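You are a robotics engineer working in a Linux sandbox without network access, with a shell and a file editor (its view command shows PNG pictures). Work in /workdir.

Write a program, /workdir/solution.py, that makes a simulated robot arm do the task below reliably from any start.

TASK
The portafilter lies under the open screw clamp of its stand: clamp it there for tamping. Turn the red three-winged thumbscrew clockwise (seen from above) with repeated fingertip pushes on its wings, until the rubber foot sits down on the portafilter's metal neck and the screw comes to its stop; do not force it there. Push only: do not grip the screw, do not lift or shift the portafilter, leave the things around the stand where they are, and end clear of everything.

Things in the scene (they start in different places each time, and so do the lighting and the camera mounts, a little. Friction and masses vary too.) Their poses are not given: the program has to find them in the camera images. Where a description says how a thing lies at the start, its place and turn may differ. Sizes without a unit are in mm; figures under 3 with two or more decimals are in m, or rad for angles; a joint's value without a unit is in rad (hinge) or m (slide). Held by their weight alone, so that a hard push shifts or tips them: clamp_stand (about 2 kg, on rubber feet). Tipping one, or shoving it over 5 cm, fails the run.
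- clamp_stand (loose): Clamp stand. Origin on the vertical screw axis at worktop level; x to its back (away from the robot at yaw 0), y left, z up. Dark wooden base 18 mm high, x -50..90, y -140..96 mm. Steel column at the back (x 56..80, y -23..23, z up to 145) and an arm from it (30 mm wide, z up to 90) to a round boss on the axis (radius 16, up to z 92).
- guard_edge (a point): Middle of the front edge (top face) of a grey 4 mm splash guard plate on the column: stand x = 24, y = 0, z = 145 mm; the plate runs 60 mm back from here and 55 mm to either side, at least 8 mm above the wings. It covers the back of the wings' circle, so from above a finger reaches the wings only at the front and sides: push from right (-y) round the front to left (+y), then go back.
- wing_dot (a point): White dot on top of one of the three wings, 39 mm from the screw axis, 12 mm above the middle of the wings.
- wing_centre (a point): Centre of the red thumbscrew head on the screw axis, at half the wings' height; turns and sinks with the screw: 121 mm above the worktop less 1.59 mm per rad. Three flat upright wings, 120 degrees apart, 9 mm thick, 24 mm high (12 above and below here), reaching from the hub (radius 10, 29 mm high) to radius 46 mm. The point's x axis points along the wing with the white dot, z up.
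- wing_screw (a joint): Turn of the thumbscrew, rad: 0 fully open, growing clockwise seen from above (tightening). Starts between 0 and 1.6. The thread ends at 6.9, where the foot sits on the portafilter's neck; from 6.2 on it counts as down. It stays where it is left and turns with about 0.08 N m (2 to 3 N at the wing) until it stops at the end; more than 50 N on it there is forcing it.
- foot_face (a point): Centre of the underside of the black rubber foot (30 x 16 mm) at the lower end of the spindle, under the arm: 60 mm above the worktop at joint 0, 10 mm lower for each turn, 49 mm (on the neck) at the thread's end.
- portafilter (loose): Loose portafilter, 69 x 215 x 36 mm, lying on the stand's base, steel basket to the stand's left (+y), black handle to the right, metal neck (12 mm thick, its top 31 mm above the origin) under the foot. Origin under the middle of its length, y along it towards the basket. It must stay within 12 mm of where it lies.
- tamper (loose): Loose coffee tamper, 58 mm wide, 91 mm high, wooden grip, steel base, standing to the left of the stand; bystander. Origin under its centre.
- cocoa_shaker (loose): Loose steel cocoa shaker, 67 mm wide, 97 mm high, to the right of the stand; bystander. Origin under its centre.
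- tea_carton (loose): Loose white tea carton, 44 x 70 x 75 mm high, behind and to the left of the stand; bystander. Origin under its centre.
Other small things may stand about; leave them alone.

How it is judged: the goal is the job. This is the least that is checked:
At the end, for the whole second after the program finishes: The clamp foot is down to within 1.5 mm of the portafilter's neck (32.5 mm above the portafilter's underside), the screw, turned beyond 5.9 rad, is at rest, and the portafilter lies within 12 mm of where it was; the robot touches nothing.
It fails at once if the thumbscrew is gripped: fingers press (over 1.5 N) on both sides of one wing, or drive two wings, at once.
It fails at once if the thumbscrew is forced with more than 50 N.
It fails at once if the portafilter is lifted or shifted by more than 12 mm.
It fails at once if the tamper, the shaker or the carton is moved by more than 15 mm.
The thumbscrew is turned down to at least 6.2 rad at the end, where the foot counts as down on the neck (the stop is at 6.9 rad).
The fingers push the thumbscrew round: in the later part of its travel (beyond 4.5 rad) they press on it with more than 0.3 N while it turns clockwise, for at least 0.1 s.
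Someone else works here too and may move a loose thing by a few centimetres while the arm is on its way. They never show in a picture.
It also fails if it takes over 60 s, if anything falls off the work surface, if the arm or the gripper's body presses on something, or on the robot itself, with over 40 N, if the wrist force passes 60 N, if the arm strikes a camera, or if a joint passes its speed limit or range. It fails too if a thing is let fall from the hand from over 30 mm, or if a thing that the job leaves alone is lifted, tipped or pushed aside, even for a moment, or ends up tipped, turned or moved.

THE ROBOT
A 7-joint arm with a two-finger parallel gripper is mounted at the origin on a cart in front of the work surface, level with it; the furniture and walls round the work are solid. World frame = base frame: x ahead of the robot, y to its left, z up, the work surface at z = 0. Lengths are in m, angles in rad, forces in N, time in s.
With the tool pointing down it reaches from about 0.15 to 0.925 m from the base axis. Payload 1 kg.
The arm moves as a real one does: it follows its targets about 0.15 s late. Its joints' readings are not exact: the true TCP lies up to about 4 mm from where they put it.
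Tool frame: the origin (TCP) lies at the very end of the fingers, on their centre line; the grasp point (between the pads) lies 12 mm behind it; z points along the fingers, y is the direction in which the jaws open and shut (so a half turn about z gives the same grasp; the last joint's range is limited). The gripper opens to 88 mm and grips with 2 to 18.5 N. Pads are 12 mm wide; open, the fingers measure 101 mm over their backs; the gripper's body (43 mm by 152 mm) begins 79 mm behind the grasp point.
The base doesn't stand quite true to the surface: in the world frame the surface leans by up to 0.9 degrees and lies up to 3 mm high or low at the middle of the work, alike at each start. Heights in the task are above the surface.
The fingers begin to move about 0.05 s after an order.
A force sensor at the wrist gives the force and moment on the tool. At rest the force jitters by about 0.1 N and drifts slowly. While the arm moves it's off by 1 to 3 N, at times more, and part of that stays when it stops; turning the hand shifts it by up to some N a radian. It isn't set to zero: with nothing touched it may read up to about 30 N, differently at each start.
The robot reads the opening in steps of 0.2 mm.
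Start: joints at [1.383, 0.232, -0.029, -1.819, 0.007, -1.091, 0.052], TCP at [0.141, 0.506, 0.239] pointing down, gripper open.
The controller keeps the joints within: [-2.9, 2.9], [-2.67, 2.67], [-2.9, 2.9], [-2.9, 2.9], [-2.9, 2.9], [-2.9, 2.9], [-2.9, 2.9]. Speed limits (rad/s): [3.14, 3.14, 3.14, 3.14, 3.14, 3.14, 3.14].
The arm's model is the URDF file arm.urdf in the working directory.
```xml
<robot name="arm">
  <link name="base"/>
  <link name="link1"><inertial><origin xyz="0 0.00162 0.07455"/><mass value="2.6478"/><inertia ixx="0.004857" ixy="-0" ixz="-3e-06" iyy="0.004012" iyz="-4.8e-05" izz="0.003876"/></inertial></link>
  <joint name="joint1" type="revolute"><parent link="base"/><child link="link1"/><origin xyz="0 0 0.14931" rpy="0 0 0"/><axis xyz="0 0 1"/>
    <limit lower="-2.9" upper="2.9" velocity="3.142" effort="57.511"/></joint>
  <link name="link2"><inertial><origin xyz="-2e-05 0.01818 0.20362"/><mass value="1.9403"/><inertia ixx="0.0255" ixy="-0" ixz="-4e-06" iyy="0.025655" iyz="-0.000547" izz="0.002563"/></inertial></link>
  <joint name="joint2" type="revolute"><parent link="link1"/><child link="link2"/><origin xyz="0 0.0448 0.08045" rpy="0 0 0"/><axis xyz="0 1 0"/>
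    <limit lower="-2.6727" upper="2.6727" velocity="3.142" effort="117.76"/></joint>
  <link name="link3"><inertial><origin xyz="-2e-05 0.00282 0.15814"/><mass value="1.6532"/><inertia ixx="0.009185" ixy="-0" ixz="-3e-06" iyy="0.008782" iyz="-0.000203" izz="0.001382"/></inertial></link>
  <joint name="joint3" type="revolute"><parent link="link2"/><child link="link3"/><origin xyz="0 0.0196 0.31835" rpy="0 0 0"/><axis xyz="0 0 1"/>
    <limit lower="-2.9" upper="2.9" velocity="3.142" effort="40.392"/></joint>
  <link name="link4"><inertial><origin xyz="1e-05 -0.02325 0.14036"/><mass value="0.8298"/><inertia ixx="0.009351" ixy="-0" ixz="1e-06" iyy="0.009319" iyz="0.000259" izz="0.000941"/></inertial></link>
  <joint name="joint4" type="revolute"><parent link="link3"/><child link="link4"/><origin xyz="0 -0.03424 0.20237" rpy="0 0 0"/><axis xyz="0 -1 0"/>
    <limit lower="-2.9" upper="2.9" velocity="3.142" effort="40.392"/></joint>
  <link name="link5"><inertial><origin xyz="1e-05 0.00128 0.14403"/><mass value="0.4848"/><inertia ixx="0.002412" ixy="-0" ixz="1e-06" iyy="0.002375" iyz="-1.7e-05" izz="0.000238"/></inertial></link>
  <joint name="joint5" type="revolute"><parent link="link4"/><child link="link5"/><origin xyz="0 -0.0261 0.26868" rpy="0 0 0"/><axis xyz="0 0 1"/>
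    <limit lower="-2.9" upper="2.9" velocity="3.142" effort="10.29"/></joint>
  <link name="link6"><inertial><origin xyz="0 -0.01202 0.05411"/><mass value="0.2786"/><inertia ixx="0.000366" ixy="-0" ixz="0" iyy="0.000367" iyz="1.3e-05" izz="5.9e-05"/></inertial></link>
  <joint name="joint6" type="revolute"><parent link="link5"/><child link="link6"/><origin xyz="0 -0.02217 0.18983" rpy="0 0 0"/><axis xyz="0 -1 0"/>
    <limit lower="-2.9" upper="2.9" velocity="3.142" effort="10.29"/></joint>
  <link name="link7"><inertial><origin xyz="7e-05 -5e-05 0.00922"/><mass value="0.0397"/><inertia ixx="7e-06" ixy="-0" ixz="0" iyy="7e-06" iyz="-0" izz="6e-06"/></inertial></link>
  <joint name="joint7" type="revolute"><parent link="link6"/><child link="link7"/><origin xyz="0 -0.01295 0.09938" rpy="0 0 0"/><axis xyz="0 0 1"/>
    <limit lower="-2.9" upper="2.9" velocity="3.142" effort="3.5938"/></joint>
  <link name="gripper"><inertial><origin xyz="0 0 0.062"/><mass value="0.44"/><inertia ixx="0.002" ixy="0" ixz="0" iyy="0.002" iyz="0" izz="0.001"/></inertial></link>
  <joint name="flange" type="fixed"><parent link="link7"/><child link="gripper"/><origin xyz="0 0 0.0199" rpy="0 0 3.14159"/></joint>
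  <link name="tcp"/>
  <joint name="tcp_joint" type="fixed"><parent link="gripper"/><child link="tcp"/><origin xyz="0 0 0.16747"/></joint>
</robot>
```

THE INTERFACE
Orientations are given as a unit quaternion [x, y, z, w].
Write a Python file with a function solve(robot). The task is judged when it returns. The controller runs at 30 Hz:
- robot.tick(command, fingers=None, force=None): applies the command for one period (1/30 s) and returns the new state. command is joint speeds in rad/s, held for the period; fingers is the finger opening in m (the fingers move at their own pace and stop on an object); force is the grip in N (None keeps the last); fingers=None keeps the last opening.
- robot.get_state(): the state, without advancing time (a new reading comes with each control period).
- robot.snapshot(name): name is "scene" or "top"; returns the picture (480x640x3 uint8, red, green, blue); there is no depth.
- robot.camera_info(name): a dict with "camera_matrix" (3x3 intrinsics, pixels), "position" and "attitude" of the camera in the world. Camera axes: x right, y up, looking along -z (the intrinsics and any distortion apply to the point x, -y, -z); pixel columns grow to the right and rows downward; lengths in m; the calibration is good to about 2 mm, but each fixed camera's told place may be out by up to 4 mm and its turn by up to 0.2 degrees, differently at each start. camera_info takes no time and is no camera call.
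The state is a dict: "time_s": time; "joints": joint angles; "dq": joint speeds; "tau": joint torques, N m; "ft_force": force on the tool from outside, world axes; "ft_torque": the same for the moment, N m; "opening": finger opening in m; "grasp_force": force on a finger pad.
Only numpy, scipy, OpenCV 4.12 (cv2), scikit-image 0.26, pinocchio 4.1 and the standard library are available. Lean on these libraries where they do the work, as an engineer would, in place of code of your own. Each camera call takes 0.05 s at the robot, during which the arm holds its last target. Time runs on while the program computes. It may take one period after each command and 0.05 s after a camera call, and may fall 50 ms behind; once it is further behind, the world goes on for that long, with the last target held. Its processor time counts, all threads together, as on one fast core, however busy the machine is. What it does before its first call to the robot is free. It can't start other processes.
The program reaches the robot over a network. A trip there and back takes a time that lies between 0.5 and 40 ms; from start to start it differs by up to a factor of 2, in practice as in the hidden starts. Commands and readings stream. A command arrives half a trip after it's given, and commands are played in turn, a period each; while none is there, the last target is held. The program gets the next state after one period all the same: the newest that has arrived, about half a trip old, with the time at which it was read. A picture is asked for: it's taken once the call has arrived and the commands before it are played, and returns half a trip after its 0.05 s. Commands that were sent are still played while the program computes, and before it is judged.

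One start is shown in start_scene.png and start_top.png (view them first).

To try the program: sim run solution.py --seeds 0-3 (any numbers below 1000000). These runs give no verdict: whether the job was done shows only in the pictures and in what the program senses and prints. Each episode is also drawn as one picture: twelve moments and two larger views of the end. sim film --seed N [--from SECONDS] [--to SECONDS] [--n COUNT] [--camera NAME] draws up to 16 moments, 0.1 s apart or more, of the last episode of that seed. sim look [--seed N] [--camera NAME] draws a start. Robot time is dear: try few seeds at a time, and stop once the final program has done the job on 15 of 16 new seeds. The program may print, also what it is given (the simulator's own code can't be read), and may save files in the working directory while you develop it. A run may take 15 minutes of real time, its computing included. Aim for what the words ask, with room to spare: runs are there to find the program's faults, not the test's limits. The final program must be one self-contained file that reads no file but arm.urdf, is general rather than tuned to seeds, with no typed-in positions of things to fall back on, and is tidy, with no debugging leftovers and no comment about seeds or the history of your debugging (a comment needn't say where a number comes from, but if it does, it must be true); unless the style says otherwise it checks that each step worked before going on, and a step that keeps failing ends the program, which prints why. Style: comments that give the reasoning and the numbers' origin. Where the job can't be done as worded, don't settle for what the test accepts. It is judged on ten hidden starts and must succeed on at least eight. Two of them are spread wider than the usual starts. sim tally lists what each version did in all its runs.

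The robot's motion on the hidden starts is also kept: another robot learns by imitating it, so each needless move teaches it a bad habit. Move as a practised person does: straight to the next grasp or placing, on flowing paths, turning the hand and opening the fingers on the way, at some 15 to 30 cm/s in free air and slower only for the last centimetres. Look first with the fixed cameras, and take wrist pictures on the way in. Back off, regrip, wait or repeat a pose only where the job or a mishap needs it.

View /workdir/start_scene.png

View /workdir/start_top.png

```bash
cd /workdir; ls -la; cat arm.urdf | head -60; sim --help; nproc
```

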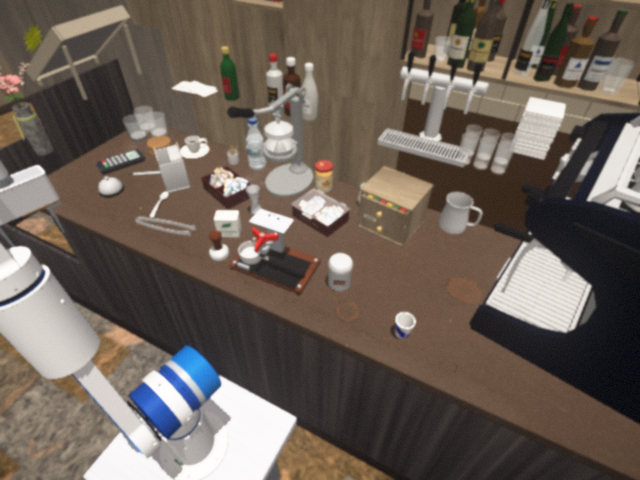

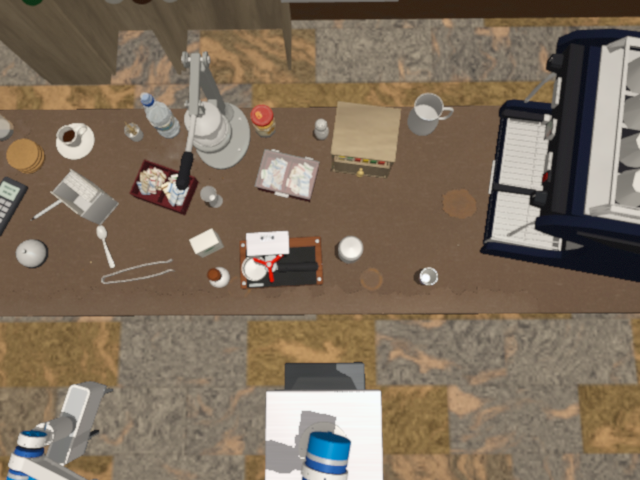

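```text
total 876
drwxr-xr-x  3 agent agent   4096 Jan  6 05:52 .
drwxr-xr-x 23 root  root    4096 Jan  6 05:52 ..
-rw-r--r--  1 agent agent   3444 Jan  1  1970 arm.urdf
drwxr-xr-x  2 agent agent   4096 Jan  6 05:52 pics
-rw-r--r--  1 agent agent 498178 Jan  1  1970 start_scene.png
-rw-r--r--  1 agent agent 379589 Jan  1  1970 start_top.png
<robot name="arm">
  <link name="base"/>
  <link name="link1"><inertial><origin xyz="0 0.00162 0.07455"/><mass value="2.6478"/><inertia ixx="0.004857" ixy="-0" ixz="-3e-06" iyy="0.004012" iyz="-4.8e-05" izz="0.003876"/></inertial></link>
  <joint name="joint1" type="revolute"><parent link="base"/><child link="link1"/><origin xyz="0 0 0.14931" rpy="0 0 0"/><axis xyz="0 0 1"/>
    <limit lower="-2.9" upper="2.9" velocity="3.142" effort="57.511"/></joint>
  <link name="link2"><inertial><origin xyz="-2e-05 0.01818 0.20362"/><mass value="1.9403"/><inertia ixx="0.0255" ixy="-0" ixz="-4e-06" iyy="0.025655" iyz="-0.000547" izz="0.002563"/></inertial></link>
  <joint name="joint2" type="revolute"><parent link="link1"/><child link="link2"/><origin xyz="0 0.0448 0.08045" rpy="0 0 0"/><axis xyz="0 1 0"/>
    <limit lower="-2.6727" upper="2.6727" velocity="3.142" effort="117.76"/></joint>
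  <link name="link3"><inertial><origin xyz="-2e-05 0.00282 0.15814"/><mass value="1.6532"/><inertia ixx="0.009185" ixy="-0" ixz="-3e-06" iyy="0.008782" iyz="-0.000203" izz="0.001382"/></inertial></link>
  <joint name="joint3" type="revolute"><parent link="link2"/><child link="link3"/><origin xyz="0 0.0196 0.31835" rpy="0 0 0"/><axis xyz="0 0 1"/>
    <limit lower="-2.9" upper="2.9" velocity="3.142" effort="40.392"/></joint>
  <link name="link4"><inertial><origin xyz="1e-05 -0.02325 0.14036"/><mass value="0.8298"/><inertia ixx="0.009351" ixy="-0" ixz="1e-06" iyy="0.009319" iyz="0.000259" izz="0.000941"/></inertial></link>
  <joint name="joint4" type="revolute"><parent link="link3"/><child link="link4"/><origin xyz="0 -0.03424 0.20237" rpy="0 0 0"/><axis xyz="0 -1 0"/>
    <limit lower="-2.9" upper="2.9" velocity="3.142" effort="40.392"/></joint>
  <link name="link5"><inertial><origin xyz="1e-05 0.00128 0.14403"/><mass value="0.4848"/><inertia ixx="0.002412" ixy="-0" ixz="1e-06" iyy="0.002375" iyz="-1.7e-05" izz="0.000238"/></inertial></link>
  <joint name="joint5" type="revolute"><parent link="link4"/><child link="link5"/><origin xyz="0 -0.0261 0.26868" rpy="0 0 0"/><axis xyz="0 0 1"/>
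    <limit lower="-2.9" upper="2.9" velocity="3.142" effort="10.29"/></joint>
  <link name="link6"><inertial><origin xyz="0 -0.01202 0.05411"/><mass value="0.2786"/><inertia ixx="0.000366" ixy="-0" ixz="0" iyy="0.000367" iyz="1.3e-05" izz="5.9e-05"/></inertial></link>
  <joint name="joint6" type="revolute"><parent link="link5"/><child link="link6"/><origin xyz="0 -0.02217 0.18983" rpy="0 0 0"/><axis xyz="0 -1 0"/>
    <limit lower="-2.9" upper="2.9" velocity="3.142" effort="10.29"/></joint>
  <link name="link7"><inertial><origin xyz="7e-05 -5e-05 0.00922"/><mass value="0.0397"/><inertia ixx="7e-06" ixy="-0" ixz="0" iyy="7e-06" iyz="-0" izz="6e-06"/></inertial></link>
  <joint name="joint7" type="revolute"><parent link="link6"/><child link="link7"/><origin xyz="0 -0.01295 0.09938" rpy="0 0 0"/><axis xyz="0 0 1"/>
    <limit lower="-2.9" upper="2.9" velocity="3.142" effort="3.5938"/></joint>
  <link name="gripper"><inertial><origin xyz="0 0 0.062"/><mass value="0.44"/><inertia ixx="0.002" ixy="0" ixz="0" iyy="0.002" iyz="0" izz="0.001"/></inertial></link>
  <joint name="flange" type="fixed"><parent link="link7"/><child link="gripper"/><origin xyz="0 0 0.0199" rpy="0 0 3.14159"/></joint>
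  <link name="tcp"/>
  <joint name="tcp_joint" type="fixed"><parent link="gripper"/><child link="tcp"/><origin xyz="0 0 0.16747"/></joint>
</robot>usage: sim [-h] {run,look,film,tally} ...

positional arguments:
  {run,look,film,tally}

options:
  -h, --help            show this help message and exit
4
```

```bash
cd /workdir; ls pics; for c in run look film tally; do sim $c --help; done; python3 -c "
import cv2
a=cv2.imread('start_top.png')[210:310,200:340];b=cv2.imread('start_scene.png')[200:300,200:340]
import numpy as np
cv2.imwrite('/tmp/z.png',np.vstack([cv2.resize(x,None,fx=7,fy=7,interpolation=cv2.INTER_CUBIC) for x in (a,b)]))"
```

View /tmp/z.png

```text
usage: sim run [-h] [--seeds SEEDS] [--film] program

positional arguments:
  program

options:
  -h, --help     show this help message and exit
  --seeds SEEDS
  --film
usage: sim look [-h] [--seed SEED] [--camera CAMERA]

options:
  -h, --help       show this help message and exit
  --seed SEED
  --camera CAMERA
usage: sim film [-h] [--seed SEED] [--from START] [--to STOP] [--n N]
                [--camera CAMERA]

options:
  -h, --help       show this help message and exit
  --seed SEED
  --from START
  --to STOP
  --n N
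  --camera CAMERA
usage: sim tally [-h] [program]

positional arguments:
  program

options:
  -h, --help  show this help message and exit
```

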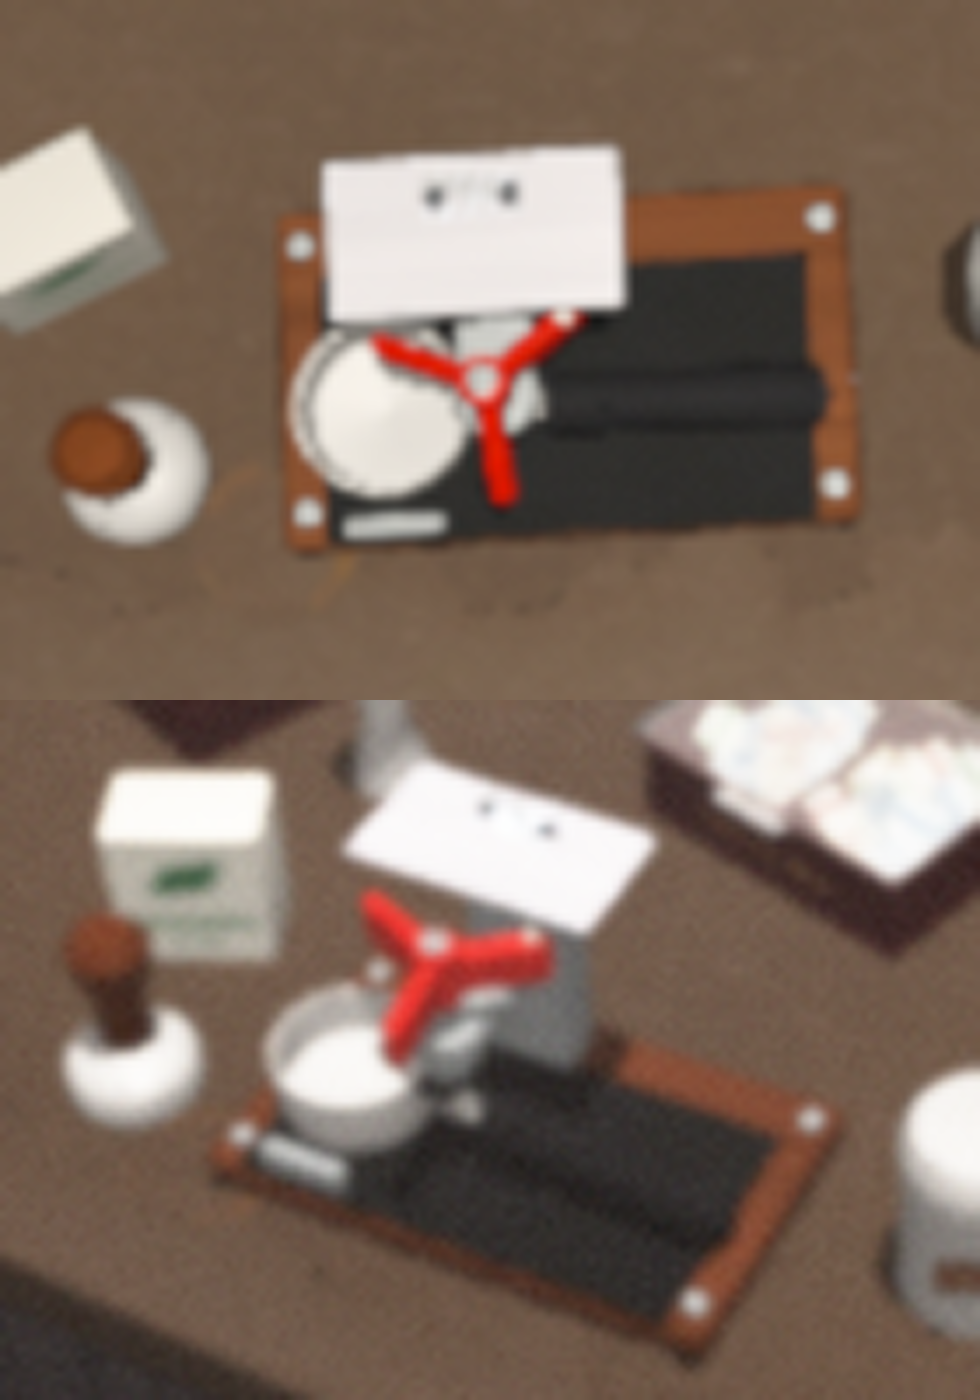

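```bash
cd /workdir; mkdir -p data; cat > grab.py <<'E'
import numpy as np, pickle, time
def solve(robot):
    d={}
    for n in ('top','scene'):
        d[n]=robot.snapshot(n); d[n+'_info']=robot.camera_info(n)
        print(n,d[n+'_info'])
    d['top2']=robot.snapshot('top')
    print(robot.get_state())
    pickle.dump(d,open('data/g_%d.pkl'%(time.time()*1000),'wb'))
E
sim run grab.py --seeds 0-7; ls data pics
```

```text
seed 0: ran (1.49 s)
  peaks (forces smoothed over 0.04 s; joint_speed as a share of its limit): {'wrist_N': 0.01, 'joint_speed': 0.0}
  printed:
    top {'camera_matrix': array([[496.86347043,   0.        , 321.98979287],
           [  0.        , 496.86347043, 246.06745823],
           [  0.        ,   0.        ,   1.        ]]), 'position': array([0.3469414 , 0.03147472, 1.40488572]), 'attitude': array([ 0.05208724, -0.06294983, -0.70284528,  0.70663481])}
    scene {'camera_matrix': array([[401.15655993,   0.        , 317.69352352],
           [  0.        , 401.15655993, 238.31669874],
           [  0.        ,   0.        ,   1.        ]]), 'position': array([-0.14292711, -0.35450206,  0.88217028]), 'attitude': array([ 0.32185313, -0.19495552, -0.49592739,  0.78259755])}
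    {'time_s': 0.1833, 'joints': array([ 1.38250782,  0.23150933, -0.02863222, -1.81942594,  0.00760251,
           -1.09106068,  0.05208374]), 'dq': array([ 0.00046948,  0.00154458,  0.00054686,  0.00194125, -0.00025674,
           -0.0009046 , -0.00030902]), 'tau': array([-7.75715254e-02, -1.30063335e+01, -3.86927921e-01,  6.64987419e+00,
           -2.07137559e-01,  1.86939362e-02, -5.60687812e-03]), 'ft_force': array([ 2.32461666,  4.3642421 , -7.19076274]), 'ft_torque': array([ 0.09991186, -0.13696909, -0.05084784]), 'grasp_force': 0.0, 'opening': 0.08817599999999999}
seed 1: ran (1.51 s)
  peaks (forces smoothed over 0.04 s; joint_speed as a share of its limit): {'wrist_N': 0.01, 'joint_speed': 0.0}
  printed:
    top {'camera_matrix': array([[496.86347043,   0.        , 321.98979287],
           [  0.        , 496.86347043, 246.06745823],
           [  0.        ,   0.        ,   1.        ]]), 'position': array([0.34917076, 0.01999134, 1.40212709]), 'attitude': array([-0.04180423,  0.05594342,  0.71163515, -0.69906949])}
    scene {'camera_matrix': array([[401.15655993,   0.        , 317.69352352],
           [  0.        , 401.15655993, 238.31669874],
           [  0.        ,   0.        ,   1.        ]]), 'position': array([-0.12758937, -0.33664245,  0.88640571]), 'attitude': array([ 0.3232248 , -0.20236346, -0.4845808 ,  0.78724596])}
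    {'time_s': 0.2, 'joints': array([ 1.38251469,  0.23149383, -0.02863393, -1.81942491,  0.00760465,
           -1.0910335 ,  0.05210568]), 'dq': array([ 2.60184829e-04, -4.75960927e-04,  4.15106412e-05, -8.97402960e-04,
           -7.58623497e-04,  1.82089034e-03,  3.11081424e-04]), 'tau': array([-7.61840754e-02, -1.30001508e+01, -3.83249239e-01,  6.66417613e+00,
           -2.15816206e-01,  4.71251617e-02,  1.46680067e-03]), 'ft_force': array([ 0.58161755, -4.20236922, -1.9215152 ]), 'ft_torque': array([-0.04888162,  0.0100548 , -0.04316905]), 'grasp_force': 0.0, 'opening': 0.08817599999999999}
seed 2: ran (1.51 s)
  peaks (forces smoothed over 0.04 s; joint_speed as a share of its limit): {'wrist_N': 0.01, 'joint_speed': 0.0}
  printed:
    top {'camera_matrix': array([[496.86347043,   0.        , 321.98979287],
           [  0.        , 496.86347043, 246.06745823],
           [  0.        ,   0.        ,   1.        ]]), 'position': array([0.33388252, 0.01378074, 1.42895815]), 'attitude': array([-0.05258817,  0.05875258,  0.71479707, -0.69487248])}
    scene {'camera_matrix': array([[401.15655993,   0.        , 317.69352352],
           [  0.        , 401.15655993, 238.31669874],
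           [  0.        ,   0.        ,   1.        ]]), 'position': array([-0.14687458, -0.35627172,  0.89279878]), 'attitude': array([ 0.31769804, -0.20164383, -0.48437671,  0.78980183])}
    {'time_s': 0.2, 'joints': array([ 1.38250301,  0.23149751, -0.0286233 , -1.81943217,  0.00760564,
           -1.09103268,  0.0521076 ]), 'dq': array([-2.29040965e-03,  2.42800393e-04, -2.10644979e-05, -5.65356306e-04,
           -1.88788714e-03, -5.36563677e-04,  3.66385529e-04]), 'tau': array([-7.60319149e-02, -1.30327467e+01, -3.64447312e-01,  6.65419230e+00,
           -2.17841009e-01,  3.74496720e-02, -1.21070349e-02]), 'ft_force': array([-0.22888586, -1.59818315, -6.31091995]), 'ft_torque': array([ 0.03907133,  0.07993568, -0.02375678]), 'grasp_force': 0.0, 'opening': 0.08817599999999999}
seed 3: ran (1.5 s)
  peaks (forces smoothed over 0.04 s; joint_speed as a share of its limit): {'wrist_N': 0.01, 'joint_speed': 0.0}
  printed:
    top {'camera_matrix': array([[496.86347043,   0.        , 321.98979287],
           [  0.        , 496.86347043, 246.06745823],
           [  0.        ,   0.        ,   1.        ]]), 'position': array([0.3493315 , 0.01316708, 1.42419303]), 'attitude': array([-0.04836062,  0.05443385,  0.70940646, -0.7010283 ])}
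    scene {'camera_matrix': array([[401.15655993,   0.        , 317.69352352],
           [  0.        , 401.15655993, 238.31669874],
           [  0.        ,   0.        ,   1.        ]]), 'position': array([-0.13794338, -0.34499362,  0.89670313]), 'attitude': array([ 0.32001346, -0.20343091, -0.46528688,  0.79982208])}
    {'time_s': 0.1917, 'joints': array([ 1.38250501,  0.23147124, -0.02860684, -1.8193996 ,  0.0076003 ,
           -1.09105612,  0.05210071]), 'dq': array([ 0.00083064, -0.00091148, -0.00018702,  0.00026372, -0.00061351,
            0.00036448,  0.00010345]), 'tau': array([-8.87746558e-02, -1.29883424e+01, -3.71019720e-01,  6.67169616e+00,
           -2.29753704e-01,  3.41638629e-02,  1.16002207e-03]), 'ft_force': array([2.14715837, 0.05035033, 0.28689631]), 'ft_torque': array([ 0.0090169 , -0.01808964, -0.02640449]), 'grasp_force': 0.0, 'opening': 0.08817599999999999}
seed 4: ran (1.51 s)
  peaks (forces smoothed over 0.04 s; joint_speed as a share of its limit): {'wrist_N': 0.01, 'joint_speed': 0.0}
  printed:
    top {'camera_matrix': array([[496.86347043,   0.        , 321.98979287],
           [  0.        , 496.86347043, 246.06745823],
           [  0.        ,   0.        ,   1.        ]]), 'position': array([0.35093245, 0.01845469, 1.39960649]), 'attitude': array([-0.05121009,  0.06531351,  0.71507255, -0.69410584])}
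    scene {'camera_matrix': array([[401.15655993,   0.        , 317.69352352],
           [  0.        , 401.15655993, 238.31669874],
           [  0.        ,   0.        ,   1.        ]]), 'position': array([-0.13117177, -0.33344865,  0.90625664]), 'attitude': array([ 0.30985724, -0.20013492, -0.48989767,  0.78989542])}
    {'time_s': 0.2, 'joints': array([ 1.38253109,  0.23150535, -0.02861751, -1.81941679,  0.00760141,
           -1.0910501 ,  0.05208851]), 'dq': array([ 6.84986667e-04, -2.87800193e-04,  6.77843239e-04, -9.13867116e-04,
           -4.11327372e-04,  8.56902512e-04, -2.09279285e-05]), 'tau': array([ -0.10065145, -12.9867514 ,  -0.36896133,   6.66977323,
            -0.22898687,   0.03318743,  -0.02562708]), 'ft_force': array([-5.11798022, -0.49669674, -1.59943389]), 'ft_torque': array([-0.00018594,  0.16123472, -0.05249863]), 'grasp_force': 0.0, 'opening': 0.08817599999999999}
seed 5: ran (1.52 s)
  peaks (forces smoothed over 0.04 s; joint_speed as a share of its limit): {'wrist_N': 0.01, 'joint_speed': 0.0}
  printed:
    top {'camera_matrix': array([[496.86347043,   0.        , 321.98979287],
           [  0.        , 496.86347043, 246.06745823],
           [  0.        ,   0.        ,   1.        ]]), 'position': array([0.32493643, 0.01939622, 1.42920568]), 'attitude': array([-0.05443348,  0.06558844,  0.71051102, -0.69850501])}
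    scene {'camera_matrix': array([[401.15655993,   0.        , 317.69352352],
           [  0.        , 401.15655993, 238.31669874],
           [  0.        ,   0.        ,   1.        ]]), 'position': array([-0.13696501, -0.32808113,  0.88387315]), 'attitude': array([ 0.33033012, -0.20831416, -0.49188336,  0.77816321])}
    {'time_s': 0.2167, 'joints': array([ 1.38250985,  0.23148917, -0.02861566, -1.81940704,  0.00759894,
           -1.09104499,  0.05209126]), 'dq': array([ 0.00059792,  0.00205674,  0.0003477 ,  0.00052112, -0.0011332 ,
            0.00077756, -0.00146902]), 'tau': array([-7.95293421e-02, -1.30151824e+01, -3.64556912e-01,  6.65746370e+00,
           -2.27442403e-01,  4.46262498e-02, -1.24180723e-02]), 'ft_force': array([ 0.93471246, -5.18334964, -1.03730291]), 'ft_torque': array([-0.31150993, -0.09147713,  0.20665931]), 'grasp_force': 0.0, 'opening': 0.08817599999999999}
seed 6: ran (1.51 s)
  peaks (forces smoothed over 0.04 s; joint_speed as a share of its limit): {'wrist_N': 0.01, 'joint_speed': 0.0}
  printed:
    top {'camera_matrix': array([[496.86347043,   0.        , 321.98979287],
           [  0.        , 496.86347043, 246.06745823],
           [  0.        ,   0.        ,   1.        ]]), 'position': array([3.33597720e-01, 1.67495444e-04, 1.42886771e+00]), 'attitude': array([ 0.05108147, -0.05764597, -0.69658338,  0.71332968])}
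    scene {'camera_matrix': array([[401.15655993,   0.        , 317.69352352],
           [  0.        , 401.15655993, 238.31669874],
           [  0.        ,   0.        ,   1.        ]]), 'position': array([-0.12548812, -0.32797415,  0.90732598]), 'attitude': array([ 0.31908433, -0.19857385, -0.49576717,  0.78292307])}
    {'time_s': 0.2, 'joints': array([ 1.38250575,  0.23149768, -0.02861759, -1.81940478,  0.00757835,
           -1.09105368,  0.05210285]), 'dq': array([-0.00038579, -0.00059399, -0.00079671, -0.00157699, -0.00061766,
           -0.00264247,  0.00069303]), 'tau': array([-6.36838833e-02, -1.29959795e+01, -3.82604026e-01,  6.65069000e+00,
           -2.44321012e-01,  3.54557452e-02,  3.58494226e-03]), 'ft_force': array([-2.19286652,  5.72857947,  0.56560699]), 'ft_torque': array([0.14076511, 0.04600808, 0.03672444]), 'grasp_force': 0.0, 'opening': 0.08817599999999999}
seed 7: ran (1.5 s)
  peaks (forces smoothed over 0.04 s; joint_speed as a share of its limit): {'wrist_N': 0.01, 'joint_speed': 0.0}
  printed:
    top {'camera_matrix': array([[496.86347043,   0.        , 321.98979287],
           [  0.        , 496.86347043, 246.06745823],
           [  0.        ,   0.        ,   1.        ]]), 'position': array([0.35096559, 0.02992221, 1.39818421]), 'attitude': array([-0.03699752,  0.06499335,  0.70986183, -0.70035936])}
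    scene {'camera_matrix': array([[401.15655993,   0.        , 317.69352352],
           [  0.        , 401.15655993, 238.31669874],
           [  0.        ,   0.        ,   1.        ]]), 'position': array([-0.15633509, -0.34950866,  0.88041195]), 'attitude': array([ 0.33162655, -0.2113153 , -0.49582995,  0.77428828])}
    {'time_s': 0.1917, 'joints': array([ 1.38250438,  0.23151385, -0.02862616, -1.81940713,  0.00760008,
           -1.09105527,  0.05209785]), 'dq': array([-0.00022172, -0.00010036, -0.00147904,  0.00015648, -0.00096839,
            0.00038396,  0.00077661]), 'tau': array([-8.46787895e-02, -1.29922464e+01, -3.97377814e-01,  6.67129104e+00,
           -2.26506137e-01,  2.28424868e-02,  8.47386713e-03]), 'ft_force': array([ 1.18486223, -4.02993342,  0.40784893]), 'ft_torque': array([-0.08784046, -0.02807183,  0.00200028]), 'grasp_force': 0.0, 'opening': 0.08817599999999999}
8 run
data:
g_1799214806407.pkl
g_1799214806439.pkl
g_1799214806818.pkl
g_1799214806918.pkl
g_1799214815209.pkl
g_1799214816071.pkl
g_1799214816142.pkl
g_1799214817093.pkl

pics:
```

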